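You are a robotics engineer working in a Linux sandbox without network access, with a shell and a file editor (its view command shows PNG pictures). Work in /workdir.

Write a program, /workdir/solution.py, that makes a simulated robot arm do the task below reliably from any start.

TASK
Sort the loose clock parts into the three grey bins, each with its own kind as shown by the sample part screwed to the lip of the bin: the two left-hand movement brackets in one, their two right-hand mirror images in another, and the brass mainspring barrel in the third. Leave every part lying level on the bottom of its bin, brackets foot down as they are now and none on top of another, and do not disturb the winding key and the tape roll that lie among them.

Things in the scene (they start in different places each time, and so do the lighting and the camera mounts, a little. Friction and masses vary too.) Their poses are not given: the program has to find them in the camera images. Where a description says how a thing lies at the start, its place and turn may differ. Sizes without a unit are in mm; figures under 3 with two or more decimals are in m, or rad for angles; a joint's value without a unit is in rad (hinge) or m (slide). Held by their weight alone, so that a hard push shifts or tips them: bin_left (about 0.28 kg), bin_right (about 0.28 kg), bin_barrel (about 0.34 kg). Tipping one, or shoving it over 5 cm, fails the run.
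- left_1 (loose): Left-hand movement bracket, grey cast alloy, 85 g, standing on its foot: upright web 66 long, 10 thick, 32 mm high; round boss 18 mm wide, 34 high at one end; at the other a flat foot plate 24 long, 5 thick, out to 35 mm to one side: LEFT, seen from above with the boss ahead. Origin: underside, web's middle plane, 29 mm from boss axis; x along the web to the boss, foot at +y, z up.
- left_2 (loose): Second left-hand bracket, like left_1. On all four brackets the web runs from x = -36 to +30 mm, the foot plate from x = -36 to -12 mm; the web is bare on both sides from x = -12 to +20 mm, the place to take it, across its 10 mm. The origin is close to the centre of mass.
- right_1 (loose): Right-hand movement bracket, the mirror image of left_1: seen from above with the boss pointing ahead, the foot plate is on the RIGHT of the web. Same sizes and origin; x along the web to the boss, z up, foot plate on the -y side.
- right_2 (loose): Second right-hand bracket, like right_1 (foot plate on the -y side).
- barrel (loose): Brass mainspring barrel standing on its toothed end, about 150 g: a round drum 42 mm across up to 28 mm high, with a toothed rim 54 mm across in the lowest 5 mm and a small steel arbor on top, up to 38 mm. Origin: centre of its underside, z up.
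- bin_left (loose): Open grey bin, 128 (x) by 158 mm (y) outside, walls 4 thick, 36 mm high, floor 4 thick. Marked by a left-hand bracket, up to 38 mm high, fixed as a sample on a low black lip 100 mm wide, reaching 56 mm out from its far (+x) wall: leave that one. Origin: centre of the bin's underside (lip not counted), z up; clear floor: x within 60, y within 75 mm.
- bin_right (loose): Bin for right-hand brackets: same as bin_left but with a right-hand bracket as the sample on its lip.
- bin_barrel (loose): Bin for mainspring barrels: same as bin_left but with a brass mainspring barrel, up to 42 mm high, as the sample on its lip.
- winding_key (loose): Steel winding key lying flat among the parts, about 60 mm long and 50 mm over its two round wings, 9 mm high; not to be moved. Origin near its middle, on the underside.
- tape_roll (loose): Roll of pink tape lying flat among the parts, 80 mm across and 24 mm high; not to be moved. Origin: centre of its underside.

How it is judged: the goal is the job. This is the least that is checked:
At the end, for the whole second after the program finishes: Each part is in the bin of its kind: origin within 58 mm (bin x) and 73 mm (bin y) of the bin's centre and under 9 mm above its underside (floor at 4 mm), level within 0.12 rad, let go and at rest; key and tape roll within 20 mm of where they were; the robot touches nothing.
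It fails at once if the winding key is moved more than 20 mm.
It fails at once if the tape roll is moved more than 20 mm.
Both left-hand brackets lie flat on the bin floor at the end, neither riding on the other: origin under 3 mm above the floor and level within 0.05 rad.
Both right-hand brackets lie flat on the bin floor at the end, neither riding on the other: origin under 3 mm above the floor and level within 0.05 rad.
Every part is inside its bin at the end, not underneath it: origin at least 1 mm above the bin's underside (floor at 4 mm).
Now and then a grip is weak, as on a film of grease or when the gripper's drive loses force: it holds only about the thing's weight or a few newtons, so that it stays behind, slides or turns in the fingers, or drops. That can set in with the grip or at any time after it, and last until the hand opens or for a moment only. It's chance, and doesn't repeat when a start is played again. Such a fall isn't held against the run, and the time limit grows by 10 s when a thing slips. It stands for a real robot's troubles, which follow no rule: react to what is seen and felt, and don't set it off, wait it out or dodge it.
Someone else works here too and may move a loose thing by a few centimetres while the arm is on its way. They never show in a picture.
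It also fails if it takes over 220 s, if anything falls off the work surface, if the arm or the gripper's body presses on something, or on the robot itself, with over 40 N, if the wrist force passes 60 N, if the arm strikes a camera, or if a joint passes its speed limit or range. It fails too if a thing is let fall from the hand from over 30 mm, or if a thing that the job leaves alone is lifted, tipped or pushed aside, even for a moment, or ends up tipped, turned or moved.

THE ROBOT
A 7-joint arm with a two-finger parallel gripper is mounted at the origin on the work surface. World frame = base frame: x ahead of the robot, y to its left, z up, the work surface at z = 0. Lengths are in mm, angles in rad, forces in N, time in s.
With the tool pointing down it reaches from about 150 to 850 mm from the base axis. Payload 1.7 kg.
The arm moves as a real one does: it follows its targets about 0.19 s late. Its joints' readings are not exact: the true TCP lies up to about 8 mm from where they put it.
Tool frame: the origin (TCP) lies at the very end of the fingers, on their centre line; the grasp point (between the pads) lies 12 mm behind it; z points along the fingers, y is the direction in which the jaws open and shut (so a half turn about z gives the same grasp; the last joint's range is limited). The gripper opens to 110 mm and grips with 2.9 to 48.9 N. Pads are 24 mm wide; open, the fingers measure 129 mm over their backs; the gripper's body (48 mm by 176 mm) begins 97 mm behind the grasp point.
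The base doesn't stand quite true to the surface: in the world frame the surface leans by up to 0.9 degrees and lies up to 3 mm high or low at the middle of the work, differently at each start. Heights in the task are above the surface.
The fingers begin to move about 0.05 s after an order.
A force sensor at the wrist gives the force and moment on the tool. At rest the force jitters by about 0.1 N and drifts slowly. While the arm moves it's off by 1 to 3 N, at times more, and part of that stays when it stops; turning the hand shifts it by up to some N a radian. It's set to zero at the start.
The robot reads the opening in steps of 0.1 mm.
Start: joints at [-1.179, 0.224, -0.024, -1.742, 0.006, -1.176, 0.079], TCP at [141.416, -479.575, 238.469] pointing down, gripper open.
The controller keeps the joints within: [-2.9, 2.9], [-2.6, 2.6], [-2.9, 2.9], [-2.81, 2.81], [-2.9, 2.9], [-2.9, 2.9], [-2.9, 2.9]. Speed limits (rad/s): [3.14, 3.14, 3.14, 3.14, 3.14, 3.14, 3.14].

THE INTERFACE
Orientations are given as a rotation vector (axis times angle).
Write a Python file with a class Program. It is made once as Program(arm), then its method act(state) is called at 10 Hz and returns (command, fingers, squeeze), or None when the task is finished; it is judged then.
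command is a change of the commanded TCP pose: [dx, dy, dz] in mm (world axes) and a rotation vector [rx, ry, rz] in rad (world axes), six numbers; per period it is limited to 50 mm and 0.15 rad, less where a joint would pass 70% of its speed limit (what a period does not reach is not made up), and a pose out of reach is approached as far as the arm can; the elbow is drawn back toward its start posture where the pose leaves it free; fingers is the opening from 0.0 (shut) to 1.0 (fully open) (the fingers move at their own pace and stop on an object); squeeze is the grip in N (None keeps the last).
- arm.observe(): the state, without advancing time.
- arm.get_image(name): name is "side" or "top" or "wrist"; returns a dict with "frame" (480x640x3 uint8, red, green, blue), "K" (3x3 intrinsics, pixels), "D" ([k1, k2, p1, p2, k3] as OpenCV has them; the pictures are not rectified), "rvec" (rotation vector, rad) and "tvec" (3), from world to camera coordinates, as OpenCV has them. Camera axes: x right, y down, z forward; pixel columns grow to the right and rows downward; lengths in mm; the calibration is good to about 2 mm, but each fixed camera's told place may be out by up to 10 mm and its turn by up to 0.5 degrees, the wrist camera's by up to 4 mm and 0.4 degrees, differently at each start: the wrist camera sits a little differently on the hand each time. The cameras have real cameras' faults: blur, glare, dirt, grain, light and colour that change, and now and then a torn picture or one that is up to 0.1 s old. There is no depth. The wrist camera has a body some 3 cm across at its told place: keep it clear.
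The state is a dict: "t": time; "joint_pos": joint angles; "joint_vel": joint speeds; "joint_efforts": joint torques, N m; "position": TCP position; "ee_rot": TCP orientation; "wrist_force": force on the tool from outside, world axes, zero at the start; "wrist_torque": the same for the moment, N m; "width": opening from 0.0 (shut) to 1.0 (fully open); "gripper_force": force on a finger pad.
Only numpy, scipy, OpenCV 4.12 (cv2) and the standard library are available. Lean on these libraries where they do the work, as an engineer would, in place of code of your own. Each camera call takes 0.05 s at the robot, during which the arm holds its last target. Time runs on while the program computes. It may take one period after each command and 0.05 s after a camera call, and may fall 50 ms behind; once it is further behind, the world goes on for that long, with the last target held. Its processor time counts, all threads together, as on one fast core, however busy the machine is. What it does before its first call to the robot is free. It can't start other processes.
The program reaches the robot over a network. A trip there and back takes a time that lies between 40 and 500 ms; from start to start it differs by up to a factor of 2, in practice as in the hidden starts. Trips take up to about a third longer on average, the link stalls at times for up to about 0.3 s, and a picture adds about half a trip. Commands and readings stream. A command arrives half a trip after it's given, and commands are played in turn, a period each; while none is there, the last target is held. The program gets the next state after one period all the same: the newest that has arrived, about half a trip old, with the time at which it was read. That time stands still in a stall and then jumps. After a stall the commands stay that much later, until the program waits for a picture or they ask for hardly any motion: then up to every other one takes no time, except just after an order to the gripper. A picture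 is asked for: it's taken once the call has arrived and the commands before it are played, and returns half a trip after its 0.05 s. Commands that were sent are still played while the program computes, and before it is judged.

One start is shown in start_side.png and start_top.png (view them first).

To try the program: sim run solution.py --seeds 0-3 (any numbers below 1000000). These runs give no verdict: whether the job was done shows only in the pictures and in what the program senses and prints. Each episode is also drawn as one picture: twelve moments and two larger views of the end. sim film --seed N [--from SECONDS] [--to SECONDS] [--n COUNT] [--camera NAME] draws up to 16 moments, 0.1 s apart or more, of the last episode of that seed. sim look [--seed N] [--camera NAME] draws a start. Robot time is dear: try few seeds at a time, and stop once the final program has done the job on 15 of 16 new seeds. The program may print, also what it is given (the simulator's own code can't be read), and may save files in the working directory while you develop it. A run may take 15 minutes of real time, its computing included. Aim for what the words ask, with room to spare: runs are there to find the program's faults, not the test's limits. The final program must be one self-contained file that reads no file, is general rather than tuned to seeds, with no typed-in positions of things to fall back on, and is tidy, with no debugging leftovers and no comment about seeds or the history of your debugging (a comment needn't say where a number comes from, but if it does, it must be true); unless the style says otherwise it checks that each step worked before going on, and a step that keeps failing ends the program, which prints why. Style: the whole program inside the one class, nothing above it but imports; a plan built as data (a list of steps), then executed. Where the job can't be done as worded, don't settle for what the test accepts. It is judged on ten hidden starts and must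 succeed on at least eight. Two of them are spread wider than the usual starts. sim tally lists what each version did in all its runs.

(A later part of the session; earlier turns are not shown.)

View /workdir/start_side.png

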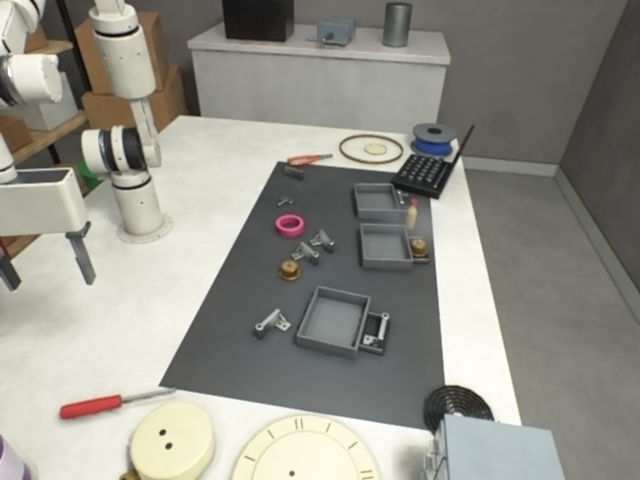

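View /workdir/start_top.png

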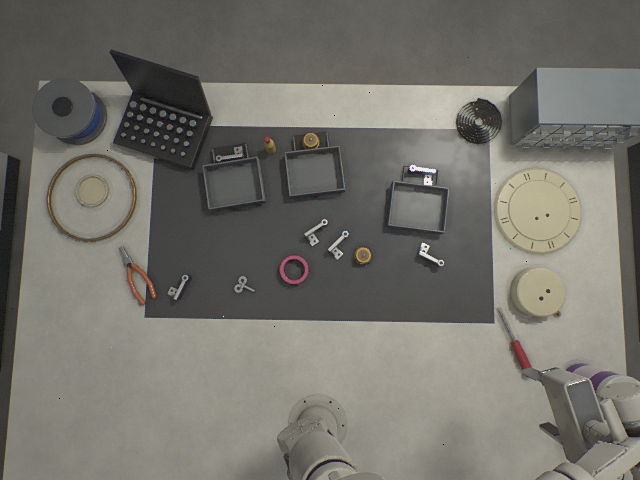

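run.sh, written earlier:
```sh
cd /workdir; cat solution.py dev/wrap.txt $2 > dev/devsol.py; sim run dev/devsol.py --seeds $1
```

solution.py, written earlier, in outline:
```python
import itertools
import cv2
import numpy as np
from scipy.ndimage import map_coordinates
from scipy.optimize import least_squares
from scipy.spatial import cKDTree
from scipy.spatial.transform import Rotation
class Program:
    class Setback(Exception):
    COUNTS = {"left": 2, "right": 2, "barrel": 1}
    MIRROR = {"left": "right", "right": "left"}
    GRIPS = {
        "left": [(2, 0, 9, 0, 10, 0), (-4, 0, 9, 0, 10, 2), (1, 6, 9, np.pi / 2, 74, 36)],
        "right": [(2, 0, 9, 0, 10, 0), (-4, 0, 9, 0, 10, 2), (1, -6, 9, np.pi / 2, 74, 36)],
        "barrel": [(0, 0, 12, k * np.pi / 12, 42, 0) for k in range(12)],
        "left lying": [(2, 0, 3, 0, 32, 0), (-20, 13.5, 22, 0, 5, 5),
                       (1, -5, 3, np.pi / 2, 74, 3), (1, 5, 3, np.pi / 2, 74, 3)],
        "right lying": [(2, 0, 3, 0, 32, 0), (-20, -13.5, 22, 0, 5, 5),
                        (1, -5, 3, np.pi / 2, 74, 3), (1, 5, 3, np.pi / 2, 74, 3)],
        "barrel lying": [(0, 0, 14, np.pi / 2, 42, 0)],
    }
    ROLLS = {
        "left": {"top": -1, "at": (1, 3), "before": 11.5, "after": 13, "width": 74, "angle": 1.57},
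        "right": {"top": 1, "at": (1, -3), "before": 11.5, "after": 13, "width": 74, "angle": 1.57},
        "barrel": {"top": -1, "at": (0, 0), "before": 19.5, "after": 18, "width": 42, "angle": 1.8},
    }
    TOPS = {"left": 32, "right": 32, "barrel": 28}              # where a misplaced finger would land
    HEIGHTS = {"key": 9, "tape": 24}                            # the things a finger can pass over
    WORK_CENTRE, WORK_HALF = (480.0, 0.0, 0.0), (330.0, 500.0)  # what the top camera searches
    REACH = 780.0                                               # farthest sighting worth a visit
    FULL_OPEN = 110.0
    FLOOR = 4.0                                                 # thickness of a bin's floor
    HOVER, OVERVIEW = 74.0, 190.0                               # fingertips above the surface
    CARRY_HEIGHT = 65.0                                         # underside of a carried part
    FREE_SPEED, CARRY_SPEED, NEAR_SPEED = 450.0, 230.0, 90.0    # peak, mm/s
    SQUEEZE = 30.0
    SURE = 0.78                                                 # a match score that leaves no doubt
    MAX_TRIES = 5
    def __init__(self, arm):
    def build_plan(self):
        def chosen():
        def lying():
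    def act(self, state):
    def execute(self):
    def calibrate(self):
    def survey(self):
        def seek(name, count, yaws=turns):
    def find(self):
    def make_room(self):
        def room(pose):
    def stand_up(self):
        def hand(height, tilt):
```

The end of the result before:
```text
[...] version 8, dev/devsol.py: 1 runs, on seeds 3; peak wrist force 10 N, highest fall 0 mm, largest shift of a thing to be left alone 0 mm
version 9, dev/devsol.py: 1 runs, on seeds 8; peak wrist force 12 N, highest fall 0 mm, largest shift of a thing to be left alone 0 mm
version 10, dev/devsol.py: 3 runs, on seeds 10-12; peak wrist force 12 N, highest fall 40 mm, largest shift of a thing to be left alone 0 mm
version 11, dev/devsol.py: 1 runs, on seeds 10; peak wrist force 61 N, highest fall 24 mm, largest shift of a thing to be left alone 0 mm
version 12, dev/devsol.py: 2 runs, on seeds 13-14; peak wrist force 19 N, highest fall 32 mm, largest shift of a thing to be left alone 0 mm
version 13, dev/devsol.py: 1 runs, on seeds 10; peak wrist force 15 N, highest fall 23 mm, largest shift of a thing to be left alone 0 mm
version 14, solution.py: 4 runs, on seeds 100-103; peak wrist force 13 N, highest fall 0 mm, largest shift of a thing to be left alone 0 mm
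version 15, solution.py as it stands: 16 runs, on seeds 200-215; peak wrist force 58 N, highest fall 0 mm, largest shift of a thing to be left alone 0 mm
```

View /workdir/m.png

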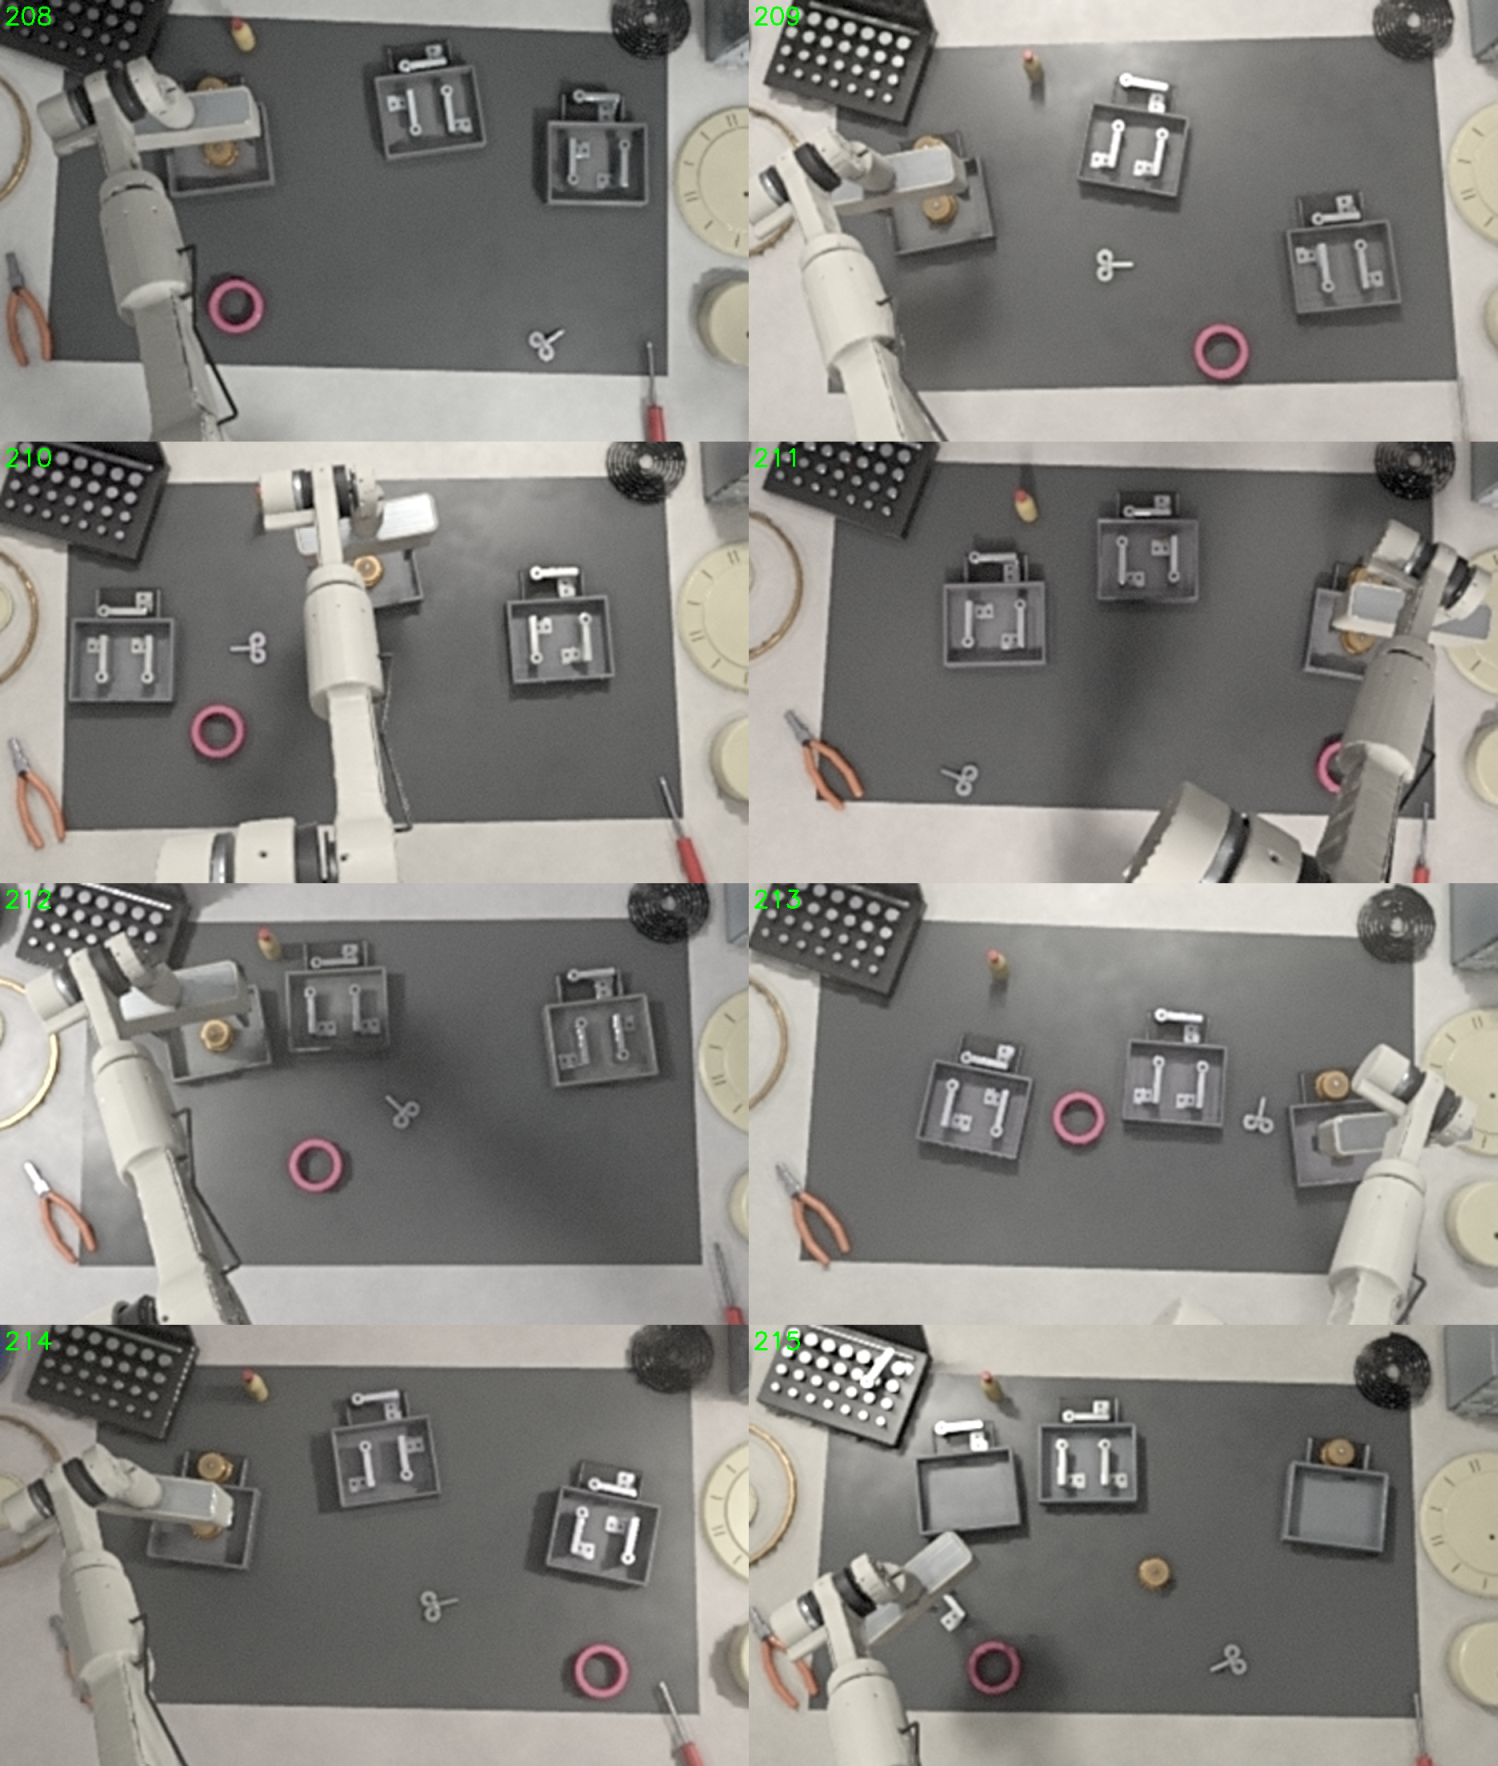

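```bash
cd /workdir; cp solution.py dev/v15.py; cat > dev/surv.txt <<'E'
Plain=Program
class Program(Plain):
    def __init__(s,arm):
        super().__init__(arm); s.plan=s.plan[:2]
E
bash dev/run.sh 215 dev/surv.txt | tee dev/o.txt; T=$(grep -o 'tag r.*' dev/o.txt | cut -c5-); cp dev/data/$T.pkl dev/data/s215.pkl
cat > dev/t11.py <<'E'
import pickle,sys,numpy as np,cv2
sys.path.insert(0,'.'); from solution import Program
np.set_printoptions(precision=2,suppress=True,linewidth=200)
d=pickle.load(open('dev/data/s215.pkl','rb')); p=Program(None)
fr=np.median([i[1]['frame'] for i in d['ims'][1:4]],axis=0).astype('uint8'); v=p.make_view({**d['ims'][1][1],'frame':fr})
for sc,pose in p.search(v,'bin',np.array(p.WORK_CENTRE),p.WORK_HALF,2.,np.arange(-1.2,1.2,.03),8):
    lip=p.compose(pose,np.array([92.,0,4,0])); print(round(sc,2),pose,[round(p.search(v,k,lip,(24,24),2.,np.arange(-np.pi,np.pi,.1),1)[0][0],2) for k in p.COUNTS])
cv2.imwrite('m.png',cv2.resize(fr[80:350,90:530,::-1],None,fx=3,fy=3,interpolation=cv2.INTER_CUBIC))
E
python3 dev/t11.py; for s in $(seq 300 359); do sim look --seed $s --camera top; done | tail -1
```

View /workdir/m.png

```text
seed 215: ran (4.72 s, 0.96 s of it while the program computed)
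  peaks (forces smoothed over 0.04 s; joint_speed as a share of its limit): {'wrist_N': 0.02, 'joint_speed': 0.0}
  printed:
    tag rf0a54a
    3.1 s: all parts are in their bins
    {'left': [], 'right': [], 'barrel': []}
seed 215 drawn, picture: /workdir/pics/film_41_215.png
1 run
0.75 [ 616.   -344.      0.     -0.12] [0.29, 0.33, 0.87]
0.6 [680.  62.   0.   0.] [0.54, 0.89, 0.32]
0.5 [792.  428.    0.   -0.3] [0.31, 0.32, 0.45]
0.36 [632.   254.     0.     0.12] [0.72, 0.41, 0.27]
0.31 [766.  64.   0.   0.] [0.21, 0.21, 0.27]
0.29 [ 742.   -324.      0.     -0.12] [0.36, 0.35, 0.44]
0.29 [810.  488.    0.   -0.3] [0.38, 0.4, 0.39]
0.27 [ 608.   -410.      0.     -0.15] [0.31, 0.28, 0.27]
picture: /workdir/pics/look_87.png
```

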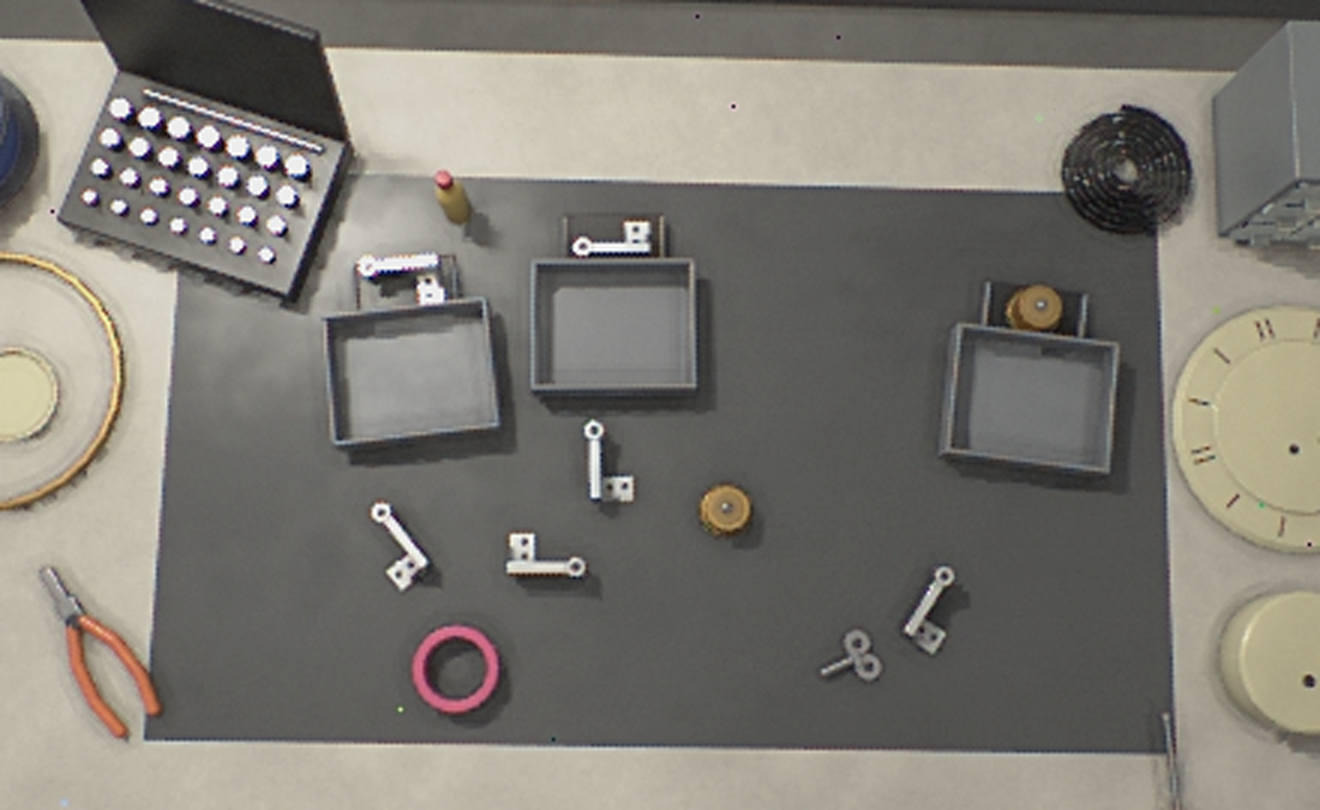

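```bash
cd /workdir && cat -n solution.py
```

```bash
cd /workdir && cat dev/t11.py dev/t10.py dev/t8.py dev/ed.py dev/run.sh dev/surv.txt; ls dev dev/data | head -150
```

```text
     1	import itertools
     2	
     3	import cv2
     4	import numpy as np
     5	from scipy.ndimage import map_coordinates
     6	from scipy.optimize import least_squares
     7	from scipy.spatial import cKDTree
     8	from scipy.spatial.transform import Rotation
     9	
    10	
    11	class Program:
    12	    """Sorts the clock parts into the bins marked with their kind.
    13	
    14	    The top camera finds everything roughly and reads the samples; the wrist camera measures each
    15	    part and bin just before it is used. Things are found by matching their edges. A pose is
    16	    (x, y, z, yaw), in mm and rad. Steps are generators that yield one arm command per period.
    17	    """
    18	
    19	    class Setback(Exception):
    20	        """A step did not achieve what it was for."""
    21	
    22	    COUNTS = {"left": 2, "right": 2, "barrel": 1}
    23	    MIRROR = {"left": "right", "right": "left"}
    24	    # Ways to take a part from above: (x, y, fingertip height, yaw, width between the pads, reluctance).
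    25	    # A part on its side has a level frame of its own, with the part's top toward -y (+y for "right").
    26	    GRIPS = {
    27	        "left": [(2, 0, 9, 0, 10, 0), (-4, 0, 9, 0, 10, 2), (1, 6, 9, np.pi / 2, 74, 36)],
    28	        "right": [(2, 0, 9, 0, 10, 0), (-4, 0, 9, 0, 10, 2), (1, -6, 9, np.pi / 2, 74, 36)],
    29	        "barrel": [(0, 0, 12, k * np.pi / 12, 42, 0) for k in range(12)],
    30	        "left lying": [(2, 0, 3, 0, 32, 0), (-20, 13.5, 22, 0, 5, 5),
    31	                       (1, -5, 3, np.pi / 2, 74, 3), (1, 5, 3, np.pi / 2, 74, 3)],
    32	        "right lying": [(2, 0, 3, 0, 32, 0), (-20, -13.5, 22, 0, 5, 5),
    33	                        (1, -5, 3, np.pi / 2, 74, 3), (1, 5, 3, np.pi / 2, 74, 3)],
    34	        "barrel lying": [(0, 0, 14, np.pi / 2, 42, 0)],
    35	    }
    36	    # Rolling a lying part upright about its x axis: side its top is on, where the fingertips go,
    37	    # their height before and after, width between the pads, and the angle to roll.
    38	    ROLLS = {
    39	        "left": {"top": -1, "at": (1, 3), "before": 11.5, "after": 13, "width": 74, "angle": 1.57},
    40	        "right": {"top": 1, "at": (1, -3), "before": 11.5, "after": 13, "width": 74, "angle": 1.57},
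    41	        "barrel": {"top": -1, "at": (0, 0), "before": 19.5, "after": 18, "width": 42, "angle": 1.8},
    42	    }
    43	    TOPS = {"left": 32, "right": 32, "barrel": 28}              # where a misplaced finger would land
    44	    HEIGHTS = {"key": 9, "tape": 24}                            # the things a finger can pass over
    45	    WORK_CENTRE, WORK_HALF = (480.0, 0.0, 0.0), (330.0, 500.0)  # what the top camera searches
    46	    REACH = 780.0                                               # farthest sighting worth a visit
    47	    FULL_OPEN = 110.0
    48	    FLOOR = 4.0                                                 # thickness of a bin's floor
    49	    HOVER, OVERVIEW = 74.0, 190.0                               # fingertips above the surface
    50	    CARRY_HEIGHT = 65.0                                         # underside of a carried part
    51	    FREE_SPEED, CARRY_SPEED, NEAR_SPEED = 450.0, 230.0, 90.0    # peak, mm/s
    52	    SQUEEZE = 30.0
    53	    SURE = 0.78                                                 # a match score that leaves no doubt
    54	    MAX_TRIES = 5
    55	
    56	    # ------------------------------------------------------------------ plan and its execution
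    57	
    58	    def __init__(self, arm):
    59	        self.arm = arm
    60	        self.shapes = self.build_shapes()
    61	        self.footprints = self.build_footprints()
    62	        self.plan = self.build_plan()
    63	        self.runner = None
    64	        self.state = None
    65	        self.target = None              # commanded x, y, z, yaw, tilt
    66	        self.home = None
    67	        self.opening = self.FULL_OPEN
    68	        self.camera_shift = np.zeros(3)
    69	        self.biases, self.levels = [], []   # top-to-wrist camera offsets, measured surface points
    70	        self.bins, self.bystanders, self.loose = {}, [], []
    71	        self.neighbours = []                # other parts seen beside the one being handled
    72	        self.empty_places = []              # sightings that the wrist camera did not bear out
    73	        self.stowed = {kind: [] for kind in self.COUNTS}    # poses relative to the bin's floor
    74	        self.part = None                    # the part being handled
    75	        self.in_hand = None                 # its pose relative to the hand, while it is held
    76	        self.held_width = 0.0
    77	        self.lost_at = None                 # where the hand was when the part slipped out
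    78	
    79	    def build_plan(self):
    80	        """A list of steps, each with its condition and the step to go back to when it fails."""
    81	        def chosen():
    82	            return self.part is not None
    83	
    84	        def lying():
    85	            return chosen() and self.part["lying"]
    86	
    87	        cycle = [(self.find, self.unsorted), (self.make_room, lying), (self.stand_up, lying),
    88	                 (self.grasp, chosen), (self.carry, chosen), (self.set_down, chosen), (self.confirm, chosen)]
    89	        plan = [{"do": self.calibrate, "when": self.unsorted, "retry": 0},
    90	                {"do": self.survey, "when": self.unsorted, "retry": 1}]
    91	        for _ in range(sum(self.COUNTS.values())):
    92	            first = len(plan)
    93	            plan += [{"do": do, "when": when, "retry": first} for do, when in cycle]
    94	        return plan + [{"do": self.report_missing, "when": self.unsorted, "retry": first}]
    95	
    96	    def act(self, state):
    97	        self.state = state
    98	        if self.runner is None:
    99	            self.target = self.measured()
   100	            self.home = self.target.copy()
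   101	            self.runner = self.execute()
   102	        command = next(self.runner, None)
   103	        if command is None:
   104	            return None
   105	        return command, self.opening / self.FULL_OPEN, self.SQUEEZE
   106	
   107	    def execute(self):
   108	        index, failures = 0, [0] * len(self.plan)
   109	        while index < len(self.plan):
   110	            step = self.plan[index]
   111	            try:
   112	                if step["when"]():
   113	                    yield from step["do"]()
   114	                index += 1
   115	            except self.Setback as setback:
   116	                print(f"{self.state['t']:.1f} s: {step['do'].__name__} failed: {setback}")
   117	                index = step["retry"]
   118	                failures[index] += 1
   119	                yield from self.back_off()
   120	                if failures[index] >= self.MAX_TRIES:
   121	                    print(f"Giving up after {self.MAX_TRIES} tries: {setback}")
   122	                    return
   123	        print(f"{self.state['t']:.1f} s: all parts are in their bins")
   124	
   125	    # ------------------------------------------------------------------ steps
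   126	
   127	    def calibrate(self):
   128	        """Corrects the wrist camera's told place by where it sees the finger pads."""
   129	        yield from self.settle()
   130	        edges = []
   131	        for side in (-1, 1):
   132	            y = side * self.width() / 2
   133	            corners = [(-12, y, -26), (-12, y, 0), (12, y, 0)][::side]
   134	            edges += [self.line(a, b, 1.5) for a, b in zip(corners, corners[1:])]
   135	        edges = np.vstack(edges)
   136	        hand = Rotation.from_rotvec(self.state["ee_rot"])
   137	        edges = np.c_[hand.apply(edges[:, :3]) + self.state["position"], hand.apply(edges[:, 3:])]
   138	        view = self.make_view(self.arm.get_image("wrist"))
   139	        quality, shift = self.fit_edges(view, "grey", lambda v: edges + np.r_[v, 0, 0, 0],
   140	                                        np.zeros(3), np.full(3, 30.0), (18, 8, 3))
   141	        yield self.hold()
   142	        if quality < 0.6 or np.linalg.norm(shift) > 9:
   143	            yield from self.glide(self.target + [0, 20, 0, 0, 0], self.NEAR_SPEED)
   144	            raise self.Setback("the fingers are not seen where they should be")
   145	        self.camera_shift = view["R"] @ shift
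   146	
   147	    def survey(self):
   148	        """Finds the bins, their kinds and all loose things with the top camera."""
   149	        yield from self.glide(self.home, self.FREE_SPEED)
   150	        yield from self.settle()
   151	        shots = [self.arm.get_image("top") for _ in range(3)]
   152	        frame = np.median([shot["frame"] for shot in shots], axis=0).astype(np.uint8)
   153	        view = self.make_view({**shots[0], "frame": frame})
   154	        turns = np.arange(-np.pi, np.pi, 0.1)
   155	
   156	        def seek(name, count, yaws=turns):
   157	            return self.search(view, name, np.array(self.WORK_CENTRE), self.WORK_HALF, 2.0,
   158	                               [0] if name in ("barrel", "tape") else yaws, count)
   159	
   160	        self.bins = self.label_bins(view, seek("bin", 3, np.arange(-1.2, 1.2, 0.03)))
   161	        if not self.bystanders:
   162	            self.bystanders = [self.thing(name, seek(name, 1)[0][1]) for name in ("tape", "key")]
   163	        found = [self.thing(kind, pose, score=score)
   164	                 for kind in self.COUNTS for score, pose in seek(kind, 10) if score > 0.45]
   165	        self.loose, self.part = [], None
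   166	        for kind, missing in self.unsorted().items():
   167	            sights = self.shortlist(kind, found)
   168	            if sum(sight["score"] > self.SURE for sight in sights) < missing:
   169	                found += [self.thing(kind, pose, True, score)
   170	                          for score, pose in seek(self.shape_name(kind, True), 3) if score > self.SURE]
   171	            self.loose += self.shortlist(kind, found)[:missing]
   172	        yield self.hold()
   173	        if not self.loose:
   174	            raise self.Setback("no loose part is in sight")
   175	
   176	    def find(self):
   177	        """Hovers over the next part and measures it with the wrist camera."""
   178	        self.opening = self.FULL_OPEN
   179	        if not self.loose:
   180	            yield from self.survey()
   181	        if self.part is None:
   182	            self.part = min(self.loose, key=lambda part: (
   183	                part["kind"] == "barrel", np.linalg.norm(part["pose"][:2] - self.target[:2])))
   184	        part, misses = self.part, 0
   185	        close = part["score"] > (self.SURE if part["rough"] else 0)
   186	        for _ in range(6):
   187	            pose, height = self.expected(part), self.HOVER if close else self.OVERVIEW
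   188	            station = np.r_[pose[:2], self.surface(pose) + height, self.choose_grip(part)["pose"][3]]
   189	            if not close:
   190	                station[3] = self.bearing(pose) + (0, 0.7, -0.7)[misses]
   191	            yield from self.glide(station, self.FREE_SPEED)
   192	            view = yield from self.look()
   193	            for goal in self.bins.values():
   194	                if not close and np.linalg.norm(self.expected(goal)[:2] - pose[:2]) < 140:
   195	                    self.measure_bin(view, goal, 0.7)
   196	            sight = self.recognise(view, part["kind"], pose, 0.6 * height + 20)
   197	            if sight:
   198	                self.update(part, sight)
   199	                grip = self.choose_grip(part)
   200	                if close and np.linalg.norm(grip["pose"][:2] - station[:2]) < 30 \
   201	                        and abs(grip["pose"][3] - station[3]) < 0.4:
   202	                    if grip["room"] < 2 and self.is_at_home(part):
   203	                        yield from self.confirm()
   204	                    return
   205	            else:
   206	                misses += 1
   207	                if misses == 3:
   208	                    break
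   209	            close = sight is not None
   210	        if part["rough"] and part["score"] < self.SURE:
   211	            self.empty_places.append(part)
   212	        self.loose, self.part = [], None
   213	        raise self.Setback(f"the {part['kind']} part is not where it was last seen")
   214	
   215	    def make_room(self):
   216	        """Moves a part that has fallen over to a free place, lying along the arm's reach."""
   217	        sweep, obstacles = self.patch(-60, 60, -62, 62), self.obstacles()
   218	
   219	        def room(pose):
   220	            return obstacles.query(self.placed_points(sweep, pose))[0].min()
   221	
   222	        pose = self.part["pose"]
   223	        across = abs(np.sin(pose[3] - self.bearing(pose)))
   224	        if room(pose) > 6 and across < 0.4 and 350 < np.linalg.norm(pose[:2]) < 560:
   225	            return
   226	        places = [np.array([x, y, 0.0, self.bearing((x, y))])
   227	                  for x in range(360, 521, 20) for y in range(-300, 301, 20)]
   228	        place = max(places, key=lambda p: min(room(p), 25) - 0.02 * np.linalg.norm(p[:2] - pose[:2]))
   229	        place[2] = self.surface(place)
   230	        yield from self.grasp()
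   231	        yield from self.lift()
   232	        spot = min((self.hand_for(place + [0, 0, 0, k * np.pi]) for k in (-1, 0, 1)),
   233	                   key=lambda hand: abs(hand[3] - place[3]) + 0.1 * abs(hand[3] - self.target[3]))
   234	        yield from self.glide([*spot[:2], self.target[2], spot[3]], self.CARRY_SPEED, self.check_grip)
   235	        yield from self.put(spot)
   236	        yield from self.rise()
   237	        yield from self.find()
   238	
   239	    def stand_up(self):
   240	        """Takes a lying part with the hand leaning one way and sets it down leaning the other."""
   241	        part = self.part
   242	        roll, pose = self.ROLLS[part["kind"]], part["pose"]
   243	        xy = self.placed_points(np.array(roll["at"]), pose)
   244	        yaw = min(self.yaws_in_range(pose[3] + np.pi / 2, pose), key=lambda a: abs(a - self.target[3]))
   245	        lean = roll["angle"] / 2 * roll["top"] * np.sign(np.sin(yaw - pose[3]))
   246	
   247	        def hand(height, tilt):
   248	            return np.r_[xy, pose[2] + height, yaw, tilt]
   249	
   250	        self.opening = roll["width"] + 22
   251	        yield from self.glide(hand(self.HOVER, lean), self.NEAR_SPEED)
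   252	        yield from self.settle()
   253	        goal = hand(roll["before"], lean)
   254	        yield from self.take(goal, roll["width"], goal[2] + 6, goal[2])
   255	        yield from self.glide(hand(roll["after"] + 20, lean), self.NEAR_SPEED)
   256	        yield from self.await_rest(self.check_held)
   257	        yield from self.glide(hand(roll["after"] + 20, -lean), self.NEAR_SPEED, self.check_held, turn_rate=0.7)
< truncated lines 258-729 >
...ianBlur(rgb, (0, 0), 0.7))
   730	        clear = np.zeros(r.shape, np.uint8)
   731	        clear[5:-5, 5:-5] = 1
   732	        t = np.ravel(shot["tvec"]) + shift
   733	        return {"P": K @ np.c_[R, t], "R": R, "eye": -R.T @ t, "clear": clear,
   734	                "grey": (r + g + b) / 3, "brass": 0.63 * (r + g) - 0.87 * b, "pink": r - g}
   735	
   736	    @staticmethod
   737	    def project(view, points):
   738	        image = points @ view["P"][:, :3].T + view["P"][:, 3]
   739	        return image[:, :2] / image[:, 2:]
   740	
   741	    @staticmethod
   742	    def channel(name):
   743	        return {"barrel": "brass", "barrel lying": "brass", "tape": "pink"}.get(name, "grey")
   744	
   745	    def locate(self, view, kind, near, radius, lying=False, leaning=False):
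   746	        """All parts of a kind that are seen around a place and fit better than their mirror image."""
   747	        name = self.shape_name(kind, lying)
   748	        yaws = [0] if name == "barrel" else np.arange(-np.pi, np.pi, 0.07)
   749	        sights = []
   750	        for score, guess in self.search(view, name, near, (radius, radius), 1.5, yaws, 3):
   751	            if score < 0.3:
   752	                continue
   753	            quality, pose = self.fit_pose(view, name, guess, leaning)
   754	            known = any(np.linalg.norm(pose[:2] - sight["pose"][:2]) < 10 for sight in sights)
   755	            if known or quality < (self.SURE if lying else 0.7):
   756	                continue
   757	            if kind not in self.MIRROR or quality > 0.08 + self.fit_pose(
   758	                    view, self.shape_name(self.MIRROR[kind], lying), pose, leaning)[0]:
   759	                sights.append(self.thing(kind, pose, lying, quality - 0.1 * leaning, rough=False))
   760	        return sights
   761	
   762	    def search(self, view, name, centre, half, cell, yaws, count):
   763	        """The best (score, pose) of a shape in a window; the score is the agreement of edge directions."""
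   764	        edges = self.shapes[name]
   765	        reach = int(np.hypot(edges[:, 0], edges[:, 1]).max() / cell) + 2
   766	        nx, ny = (int(h / cell) for h in half)
   767	        corner = centre[:2] - cell * np.array([nx + reach, ny + reach])
   768	        size = (2 * (nx + reach) + 1, 2 * (ny + reach) + 1)
   769	        pixels = np.linalg.norm(np.diff(self.project(view, centre[:3] + [[0, 0, 0], [cell, 0, 0]]), axis=0))
   770	        image = cv2.GaussianBlur(view[self.channel(name)], (0, 0), max(0.3, 0.5 * pixels))
   771	        angles = np.arange(24) * np.pi / 12
   772	        fields = {}
   773	        levels = 3 * np.round(edges[:, 2] / 3)
   774	        for z in np.unique(levels):
   775	            plane = view["P"] @ [[cell, 0, corner[0]], [0, cell, corner[1]], [0, 0, centre[2] + z], [0, 0, 1]]
   776	            flat, clear = (cv2.warpPerspective(layer, plane, size, flags=cv2.INTER_LINEAR | cv2.WARP_INVERSE_MAP)
   777	                           for layer in (image, view["clear"]))
   778	            gx, gy = cv2.Sobel(flat, -1, 1, 0, scale=1 / 8), cv2.Sobel(flat, -1, 0, 1, scale=1 / 8)
   779	            steep = np.hypot(gx, gy)
   780	            gain = 100 * cv2.erode(clear, None) / np.hypot(steep, max(1.5, 3 * np.median(steep)))
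   781	            fields[z] = [cv2.addWeighted(gy * gain, np.cos(a), gx * gain, -np.sin(a), 0, dtype=cv2.CV_16S)
   782	                         for a in angles]
   783	        best = np.full((2 * ny + 1, 2 * nx + 1), -30000, np.int16)
   784	        best_yaw = np.zeros(best.shape, np.float32)
   785	        for yaw in yaws:
   786	            turned = self.placed_edges(edges, (0, 0, 0, yaw))
   787	            cells = np.round(turned[:, :2] / cell).astype(int) + reach
   788	            headings = np.round(np.arctan2(turned[:, 4], turned[:, 3]) / angles[1]).astype(int) % len(angles)
   789	            total = np.zeros_like(best)
   790	            for z, (col, row), heading in zip(levels, cells.tolist(), headings):
   791	                total += fields[z][heading][row:row + 2 * ny + 1, col:col + 2 * nx + 1]
   792	            best_yaw[total > best] = yaw
   793	            np.maximum(best, total, out=best)
   794	        found = []
   795	        for _ in range(count):
   796	            _, score, _, (col, row) = cv2.minMaxLoc(best)
   797	            pose = [centre[0] + (col - nx) * cell, centre[1] + (row - ny) * cell, centre[2], best_yaw[row, col]]
   798	            found.append((score / 100 / len(edges), np.array(pose)))
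   799	            cv2.circle(best, (col, row), int(0.6 * reach), -30000, -1)
   800	        return found
   801	
   802	    def fit_pose(self, view, name, guess, leaning=False):
   803	        """The best (quality, pose) near a guess; a leaning part may also tilt about its middle."""
   804	        edges, channel = self.shapes[name], self.channel(name)
   805	
   806	        def level(pose):
   807	            return self.placed_edges(edges, pose)
   808	
   809	        def tilted(values):
   810	            tilt, middle = Rotation.from_rotvec([*values[4:], 0]).as_matrix().T, np.array([0, 0, 18])
   811	            return self.placed_edges(np.c_[(edges[:, :3] - middle) @ tilt + middle, edges[:, 3:] @ tilt], values[:4])
   812	
   813	        if leaning:
   814	            quality, values = self.fit_edges(view, channel, tilted, np.r_[guess, 0, 0],
   815	                                             np.array([30, 30, 0.3, 1, 0.15, 0.15]), (12, 7, 4, 2.5))
   816	            return quality, values[:4]
   817	        if name == "barrel":
   818	            return self.fit_edges(view, channel, level, guess, np.array([30, 30, 1, 0.01]))
   819	        # A rim's two edges can be mistaken for each other, so it is tried at several depths.
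   820	        ray = guess[:3] + [0, 0, 36] - view["eye"]
   821	        fits = [self.fit_edges(view, channel, level, guess + np.r_[ray * lift / ray[2], 0], np.array([30, 30, 10, 1]))
   822	                for lift in ((0, -4, 4, -8, 8) if name == "bin" else (0,))]
   823	        return max(fits, key=lambda fit: fit[0])
   824	
   825	    def fit_edges(self, view, channel, model, start, slack, reaches=(8, 4, 2.5)):
   826	        """Fits model(values) to the picture's edges; returns the share that agrees, and the values."""
   827	        values = np.array(start, float)
   828	        for reach in reaches:
   829	            edges = model(values)
   830	            pixel = self.project(view, edges[:, :3])
   831	            along = self.project(view, edges[:, :3] + edges[:, 3:]) - pixel
   832	            scale = np.linalg.norm(along, axis=1)
   833	            along /= scale[:, None]
   834	            normal = along[:, ::-1] * [1, -1]
   835	            seen = map_coordinates(view["clear"], pixel.T[::-1], order=0) > 0
   836	            steps = np.arange(-reach - 1, reach + 1.01, 0.25)
   837	            probes = pixel[:, None] + steps[:, None] * normal[:, None]
   838	            profile = np.mean([map_coordinates(view[channel], (probes + k * along[:, None]).T[::-1],
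   839	                                               order=1, mode="nearest").T for k in (-1.5, 0, 1.5)], axis=0)
   840	            rise, offsets = profile[:, 8:] - profile[:, :-8], steps[4:-4]
   841	            peak = np.argmax(rise * (1 - 0.4 * (offsets / reach) ** 2), axis=1)
   842	            contrast = rise[np.arange(len(peak)), peak]
   843	            use = seen & (contrast > max(4, 0.15 * np.percentile(contrast, 75)))
   844	            if use.sum() < 12:
   845	                return 0.0, values
   846	            found = (pixel + offsets[peak, None] * normal)[use]
   847	
   848	            def error(trial):
   849	                return np.sum((self.project(view, model(trial)[use, :3]) - found) * normal[use], axis=1)
   850	
   851	            def misfit(trial):
   852	                return np.r_[reach / 4 * np.arctan(error(trial) * 4 / reach), (trial - start) / slack]
   853	
   854	            values = least_squares(misfit, values, method="lm", x_scale="jac", max_nfev=80).x
   855	        agree = np.sum(np.abs(error(values)) < 0.65 * np.median(scale))
   856	        return agree / max(seen.sum(), 0.6 * len(seen)), values
   857	
   858	    # ------------------------------------------------------------------ geometry
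   859	
   860	    @staticmethod
   861	    def wrap(angle):
   862	        return (angle + np.pi) % (2 * np.pi) - np.pi
   863	
   864	    @staticmethod
   865	    def bearing(place):
   866	        return np.arctan2(place[1], place[0])
   867	
   868	    def yaws_in_range(self, yaw, place):
   869	        """The equivalents of a hand yaw that keep the last joint near its middle at a place."""
   870	        return [a for a in yaw + np.pi * np.arange(-4, 5) if abs(a - self.bearing(place)) <= 1.75]
   871	
   872	    @staticmethod
   873	    def placed_points(points, pose):
   874	        c, s = np.cos(pose[3]), np.sin(pose[3])
   875	        return points @ [[c, s], [-s, c]] + pose[:2]
   876	
   877	    @staticmethod
   878	    def placed_edges(edges, pose):
   879	        c, s = np.cos(pose[3]), np.sin(pose[3])
   880	        turn = np.array([[c, s, 0], [-s, c, 0], [0, 0, 1]])
   881	        return np.c_[edges[:, :3] @ turn + pose[:3], edges[:, 3:] @ turn]
   882	
   883	    def compose(self, frame, pose):
   884	        """A pose given in a frame, in that frame's parent."""
   885	        return np.r_[self.placed_points(pose[:2], frame), frame[2:4] + pose[2:4]]
   886	
   887	    def relative(self, frame, pose):
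   888	        """A pose as seen from a frame."""
   889	        offset = pose[:4] - frame[:4]
   890	        return np.r_[self.placed_points(offset[:2], (0, 0, 0, -frame[3])), offset[2], self.wrap(offset[3])]
   891	
   892	    def cover(self, kind, pose):
   893	        return self.placed_points(self.footprints[kind], pose)
   894	
   895	    def finger_points(self, opening):
   896	        finger = self.patch(-12, 12, opening / 2, opening / 2 + 10)
   897	        return np.vstack([finger, finger * [1, -1]])
   898	
   899	    @staticmethod
   900	    def patch(x0, x1, y0, y1):
   901	        axes = [np.linspace(a, b, int((b - a) / 3) + 2) for a, b in ((x0, x1), (y0, y1))]
   902	        return np.array(list(itertools.product(*axes)))
   903	
   904	    def disc(self, radius):
   905	        points = self.patch(-radius, radius, -radius, radius)
   906	        return points[np.linalg.norm(points, axis=1) < radius + 1]
   907	
   908	    def build_footprints(self):
   909	        left = np.vstack([self.patch(-36, 30, -5, 5), self.patch(-36, -12, 5, 35), self.disc(9) + [29, 0]])
   910	        walls = self.patch(-64, 64, -79, 79)
   911	        walls = np.vstack([walls[np.any(np.abs(walls) > (60, 75), axis=1)], self.patch(64, 120, -50, 50)])
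   912	        lying = self.patch(-38, 38, -18, 18)
   913	        return {"left": left, "right": left * [1, -1], "barrel": self.disc(27), "tape": self.disc(40),
   914	                "left lying": lying, "right lying": lying, "barrel lying": self.patch(-27, 27, -24, 24),
   915	                "key": np.vstack([self.patch(-30, -5, -25, 25), self.patch(-5, 32, -5, 5)]), "bin": walls}
   916	
   917	    @staticmethod
   918	    def line(a, b, step=2.5):
   919	        """Edge points (position, direction) from a to b; the brighter side is on the left."""
   920	        a, b = np.array(a, float), np.array(b, float)
   921	        length = np.linalg.norm(b - a)
   922	        count = max(2, round(length / step))
   923	        points = a + np.outer((np.arange(count) + 0.5) / count, b - a)
   924	        return np.c_[points, np.tile((b - a) / length, (count, 1))]
   925	
   926	    def path(self, z, corners, step=2.5):
   927	        return np.vstack([self.line((*a, z), (*b, z), step) for a, b in zip(corners, corners[1:])])
   928	
   929	    @staticmethod
   930	    def ring(centre, radius, bright=True, span=np.pi):
   931	        """Edge points of a level circle that is brighter or darker inside than outside."""
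   932	        count = max(8, round(span * radius))
   933	        angle = span * ((2 * np.arange(count) + 1) / count - 1)
   934	        c, s, zero = np.cos(angle), np.sin(angle), np.zeros(count)
   935	        return np.c_[centre + radius * np.c_[c, s, zero], np.c_[-s, c, zero] * (1 if bright else -1)]
   936	
   937	    def build_shapes(self):
   938	        """The edges of each thing's upward faces."""
   939	        path, ring = self.path, self.ring
   940	        left = np.vstack([
   941	            path(32, [(-35.2, 4.3), (-35.2, -4.3), (20, -4.3)]), path(32, [(20, 4.3), (-12, 4.3)]),
   942	            ring((29, 0, 34), 8.45, span=2.3), ring((29, 0, 34), 4.5, False),
   943	            path(5, [(-12.4, 10), (-12.4, 34.6), (-35.5, 34.6), (-35.5, 24)]),
   944	            ring((-22, 13, 5), 3.25, False), ring((-22, 27, 5), 3.25, False)])
   945	        key = np.vstack([*(ring((-17, y, 6), r, r > 6) for y in (-12.5, 12.5) for r in (12, 5)),
   946	                         path(6, [(-6, -3.5), (26, -3.5), (26, 3.5), (-6, 3.5)])])
   947	        lying = np.vstack([
   948	            path(10, [(-35.8, -7), (-35.8, -15.7)], 1), path(12, [(-35, -15.7), (19, -15.7)], 4),
   949	            path(12, [(19, 15.7), (-10, 15.7)], 4),
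   950	            path(17, [(25, -17.7), (32, -17.7)], 1.5), path(17, [(32, 15.7), (25, 15.7)], 1.5),
   951	            path(40, [(-14.5, 15.7), (-37.5, 15.7)]), path(40, [(-37.5, 11.3), (-14.5, 11.3)]),
   952	            path(40, [(-14.5, 12), (-14.5, 15)], 0.7), path(40, [(-37.5, 15), (-37.5, 12)], 0.7)])
   953	        # The barrel's outline from the side in its own frame, then tipped onto rim and top edge.
   954	        side = np.vstack([self.line((-21, 0, 6), (-21, 0, 27), 1.5), self.line((-26.5, 0, 0), (-26.5, 0, 5), 1),
   955	                          self.line((-26, 0, 5), (-22, 0, 5), 1)])
   956	        arcs = [ring((0, 0, z), radius, span=1.2)[:, [1, 0, 2, 4, 3, 5]] for z, radius in ((28, 21), (0, 26))]
   957	        outline = np.vstack([side, side * [-1, 1, 1, 1, -1, -1], arcs[0], arcs[1] * [1, 1, 1, -1, -1, -1]])
   958	        tip = Rotation.from_euler("x", 1.825)
   959	        barrel_lying = np.c_[tip.apply(outline[:, :3] - [0, 0, 17.5]) + [0, 0, 23], tip.apply(outline[:, 3:])]
   960	        square, mirror = np.array([(-1, -1), (1, -1), (1, 1), (-1, 1), (-1, -1)]), [1, -1, 1, -1, 1, 1]
   961	        return {"left": left, "right": left * mirror, "left lying": lying, "right lying": lying * mirror,
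   962	                "barrel": np.vstack([ring((0, 0, 28), 20.45), ring((0, 0, 33), 4.5, False)]),
   963	                "barrel lying": barrel_lying, "key": key,
   964	                "tape": np.vstack([ring((0, 0, 24), 40), ring((0, 0, 24), 29, False)]),
   965	                "bin": np.vstack([path(36, square * (64, 79), 5), path(36, square[::-1] * (60, 75), 5)])}
```

```text
import pickle,sys,numpy as np,cv2
sys.path.insert(0,'.'); from solution import Program
np.set_printoptions(precision=2,suppress=True,linewidth=200)
d=pickle.load(open('dev/data/s215.pkl','rb')); p=Program(None)
fr=np.median([i[1]['frame'] for i in d['ims'][1:4]],axis=0).astype('uint8'); v=p.make_view({**d['ims'][1][1],'frame':fr})
for sc,pose in p.search(v,'bin',np.array(p.WORK_CENTRE),p.WORK_HALF,2.,np.arange(-1.2,1.2,.03),8):
    lip=p.compose(pose,np.array([92.,0,4,0])); print(round(sc,2),pose,[round(p.search(v,k,lip,(24,24),2.,np.arange(-np.pi,np.pi,.1),1)[0][0],2) for k in p.COUNTS])
cv2.imwrite('m.png',cv2.resize(fr[80:350,90:530,::-1],None,fx=3,fy=3,interpolation=cv2.INTER_CUBIC))
import pickle,sys,numpy as np,cv2,glob,time
sys.path.insert(0,'.'); from solution import Program
np.set_printoptions(precision=2,suppress=True,linewidth=200)
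d=pickle.load(open('dev/data/re93c59.pkl','rb'))
class A:
    def get_image(s,n): return s.im
def go(im):
    a=A(); a.im=im; p=Program(a); p.state=d['ims'][0][2]; p.target=p.measured(); p.home=p.target.copy(); t=time.process_time()
    try: list(p.survey())
    except p.Setback as e: print(e)
    print([(x['kind'][0],x['lying'],round(x['score'],2)) for x in p.loose],[k[0] for k in sorted(p.bins,key=lambda k:-p.bins[k]['pose'][1])],round(time.process_time()-t,1)); return p
print(go(d['ims'][7][1]).loose[3])
go(pickle.load(open('dev/data/r85fadf.pkl','rb'))['ims'][16][1])
sh=dict(pickle.load(open(glob.glob('dev/data/probe*')[0],'rb'))[1][0][1])
for n in range(8,28):
    sh['frame']=cv2.imread(f'pics/look_{n}.png')[...,::-1].copy(); go(sh)
import pickle,sys,numpy as np,cv2,glob,time,re
sys.path.insert(0,'.'); from solution import Program
np.set_printoptions(precision=2,suppress=True,linewidth=200)
class A:
    def get_image(s,n): return s.im
a=A(); p=Program(a); Q={}
for f in sorted(glob.glob('dev/data/r1*.pkl')):
    d=pickle.load(open(f,'rb')); p.camera_shift=d['shift']; views={}
    for l in d['lines']:
        m=re.match(r'\S+\s+fit (\d+) (\d+) (\S+) \[(.*)\]',l)
        if not m: continue
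        k,n,q,ps=int(m[1]),int(m[2]),float(m[3]),np.array(m[4].split(),float)
        if n==66: continue
        a.im=d['ims'][k][1]; p.state=d['ims'][k][2]; p.target=p.measured(); p.opening=0; g=p.look()
        try:
            while 1: next(g)
        except StopIteration as e: v=e.value
        kinds={224:['bin'],119:['left','right'],79:['barrel']}[n]
        r=sorted([p.fit_pose(v,kd,ps)[0] for kd in kinds])[::-1]
        Q.setdefault((kinds[0],q>.6),[]).append(r[0])
        if n==119 and q>.6: Q.setdefault('gap',[]).append(r[0]-r[1])
for k,v in Q.items(): print(k,len(v),np.percentile(v,[0,5,50,95,100]))
s=open('/workdir/solution.py').read()
def between(a,b,new):
    global s
    i=s.index(a); j=s.index(b,i); s=s[:i]+new+s[j:]
def rep(a,b):
    global s
    assert a in s,a
    s=s.replace(a,b)
def save(): open('/workdir/solution.py','w').write(s)
cd /workdir; cat solution.py dev/wrap.txt $2 > dev/devsol.py; sim run dev/devsol.py --seeds $1
Plain=Program
class Program(Plain):
    def __init__(s,arm):
        super().__init__(arm); s.plan=s.plan[:2]
dev:
data
devsol.py
drop.txt
ed.py
ends.py
grip.py
lg.py
o.txt
per.py
probe.py
run.sh
show.py
surv.txt
t1.py
t10.py
t11.py
t2.py
t3.py
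t4.py
t5.py
t6.py
t7.py
t8.py
t9.py
tip.txt
tip0.txt
tip1.txt
tip2.txt
v.py
v15.py
v2.py
verb.txt
white.txt
wrap.txt

dev/data:
probe_41796.pkl
r1495696.pkl
r1508125.pkl
r1508126.pkl
r1508134.pkl
r1519416.pkl
r360dda.pkl
r3fc56a.pkl
r53da18.pkl
r5a2761.pkl
r6b3d67.pkl
r826c0b.pkl
r85fadf.pkl
r920ff5.pkl
r967493.pkl
ra6e2d8.pkl
re8e655.pkl
re93c59.pkl
rf0a54a.pkl
rfd4548.pkl
s215.pkl
```

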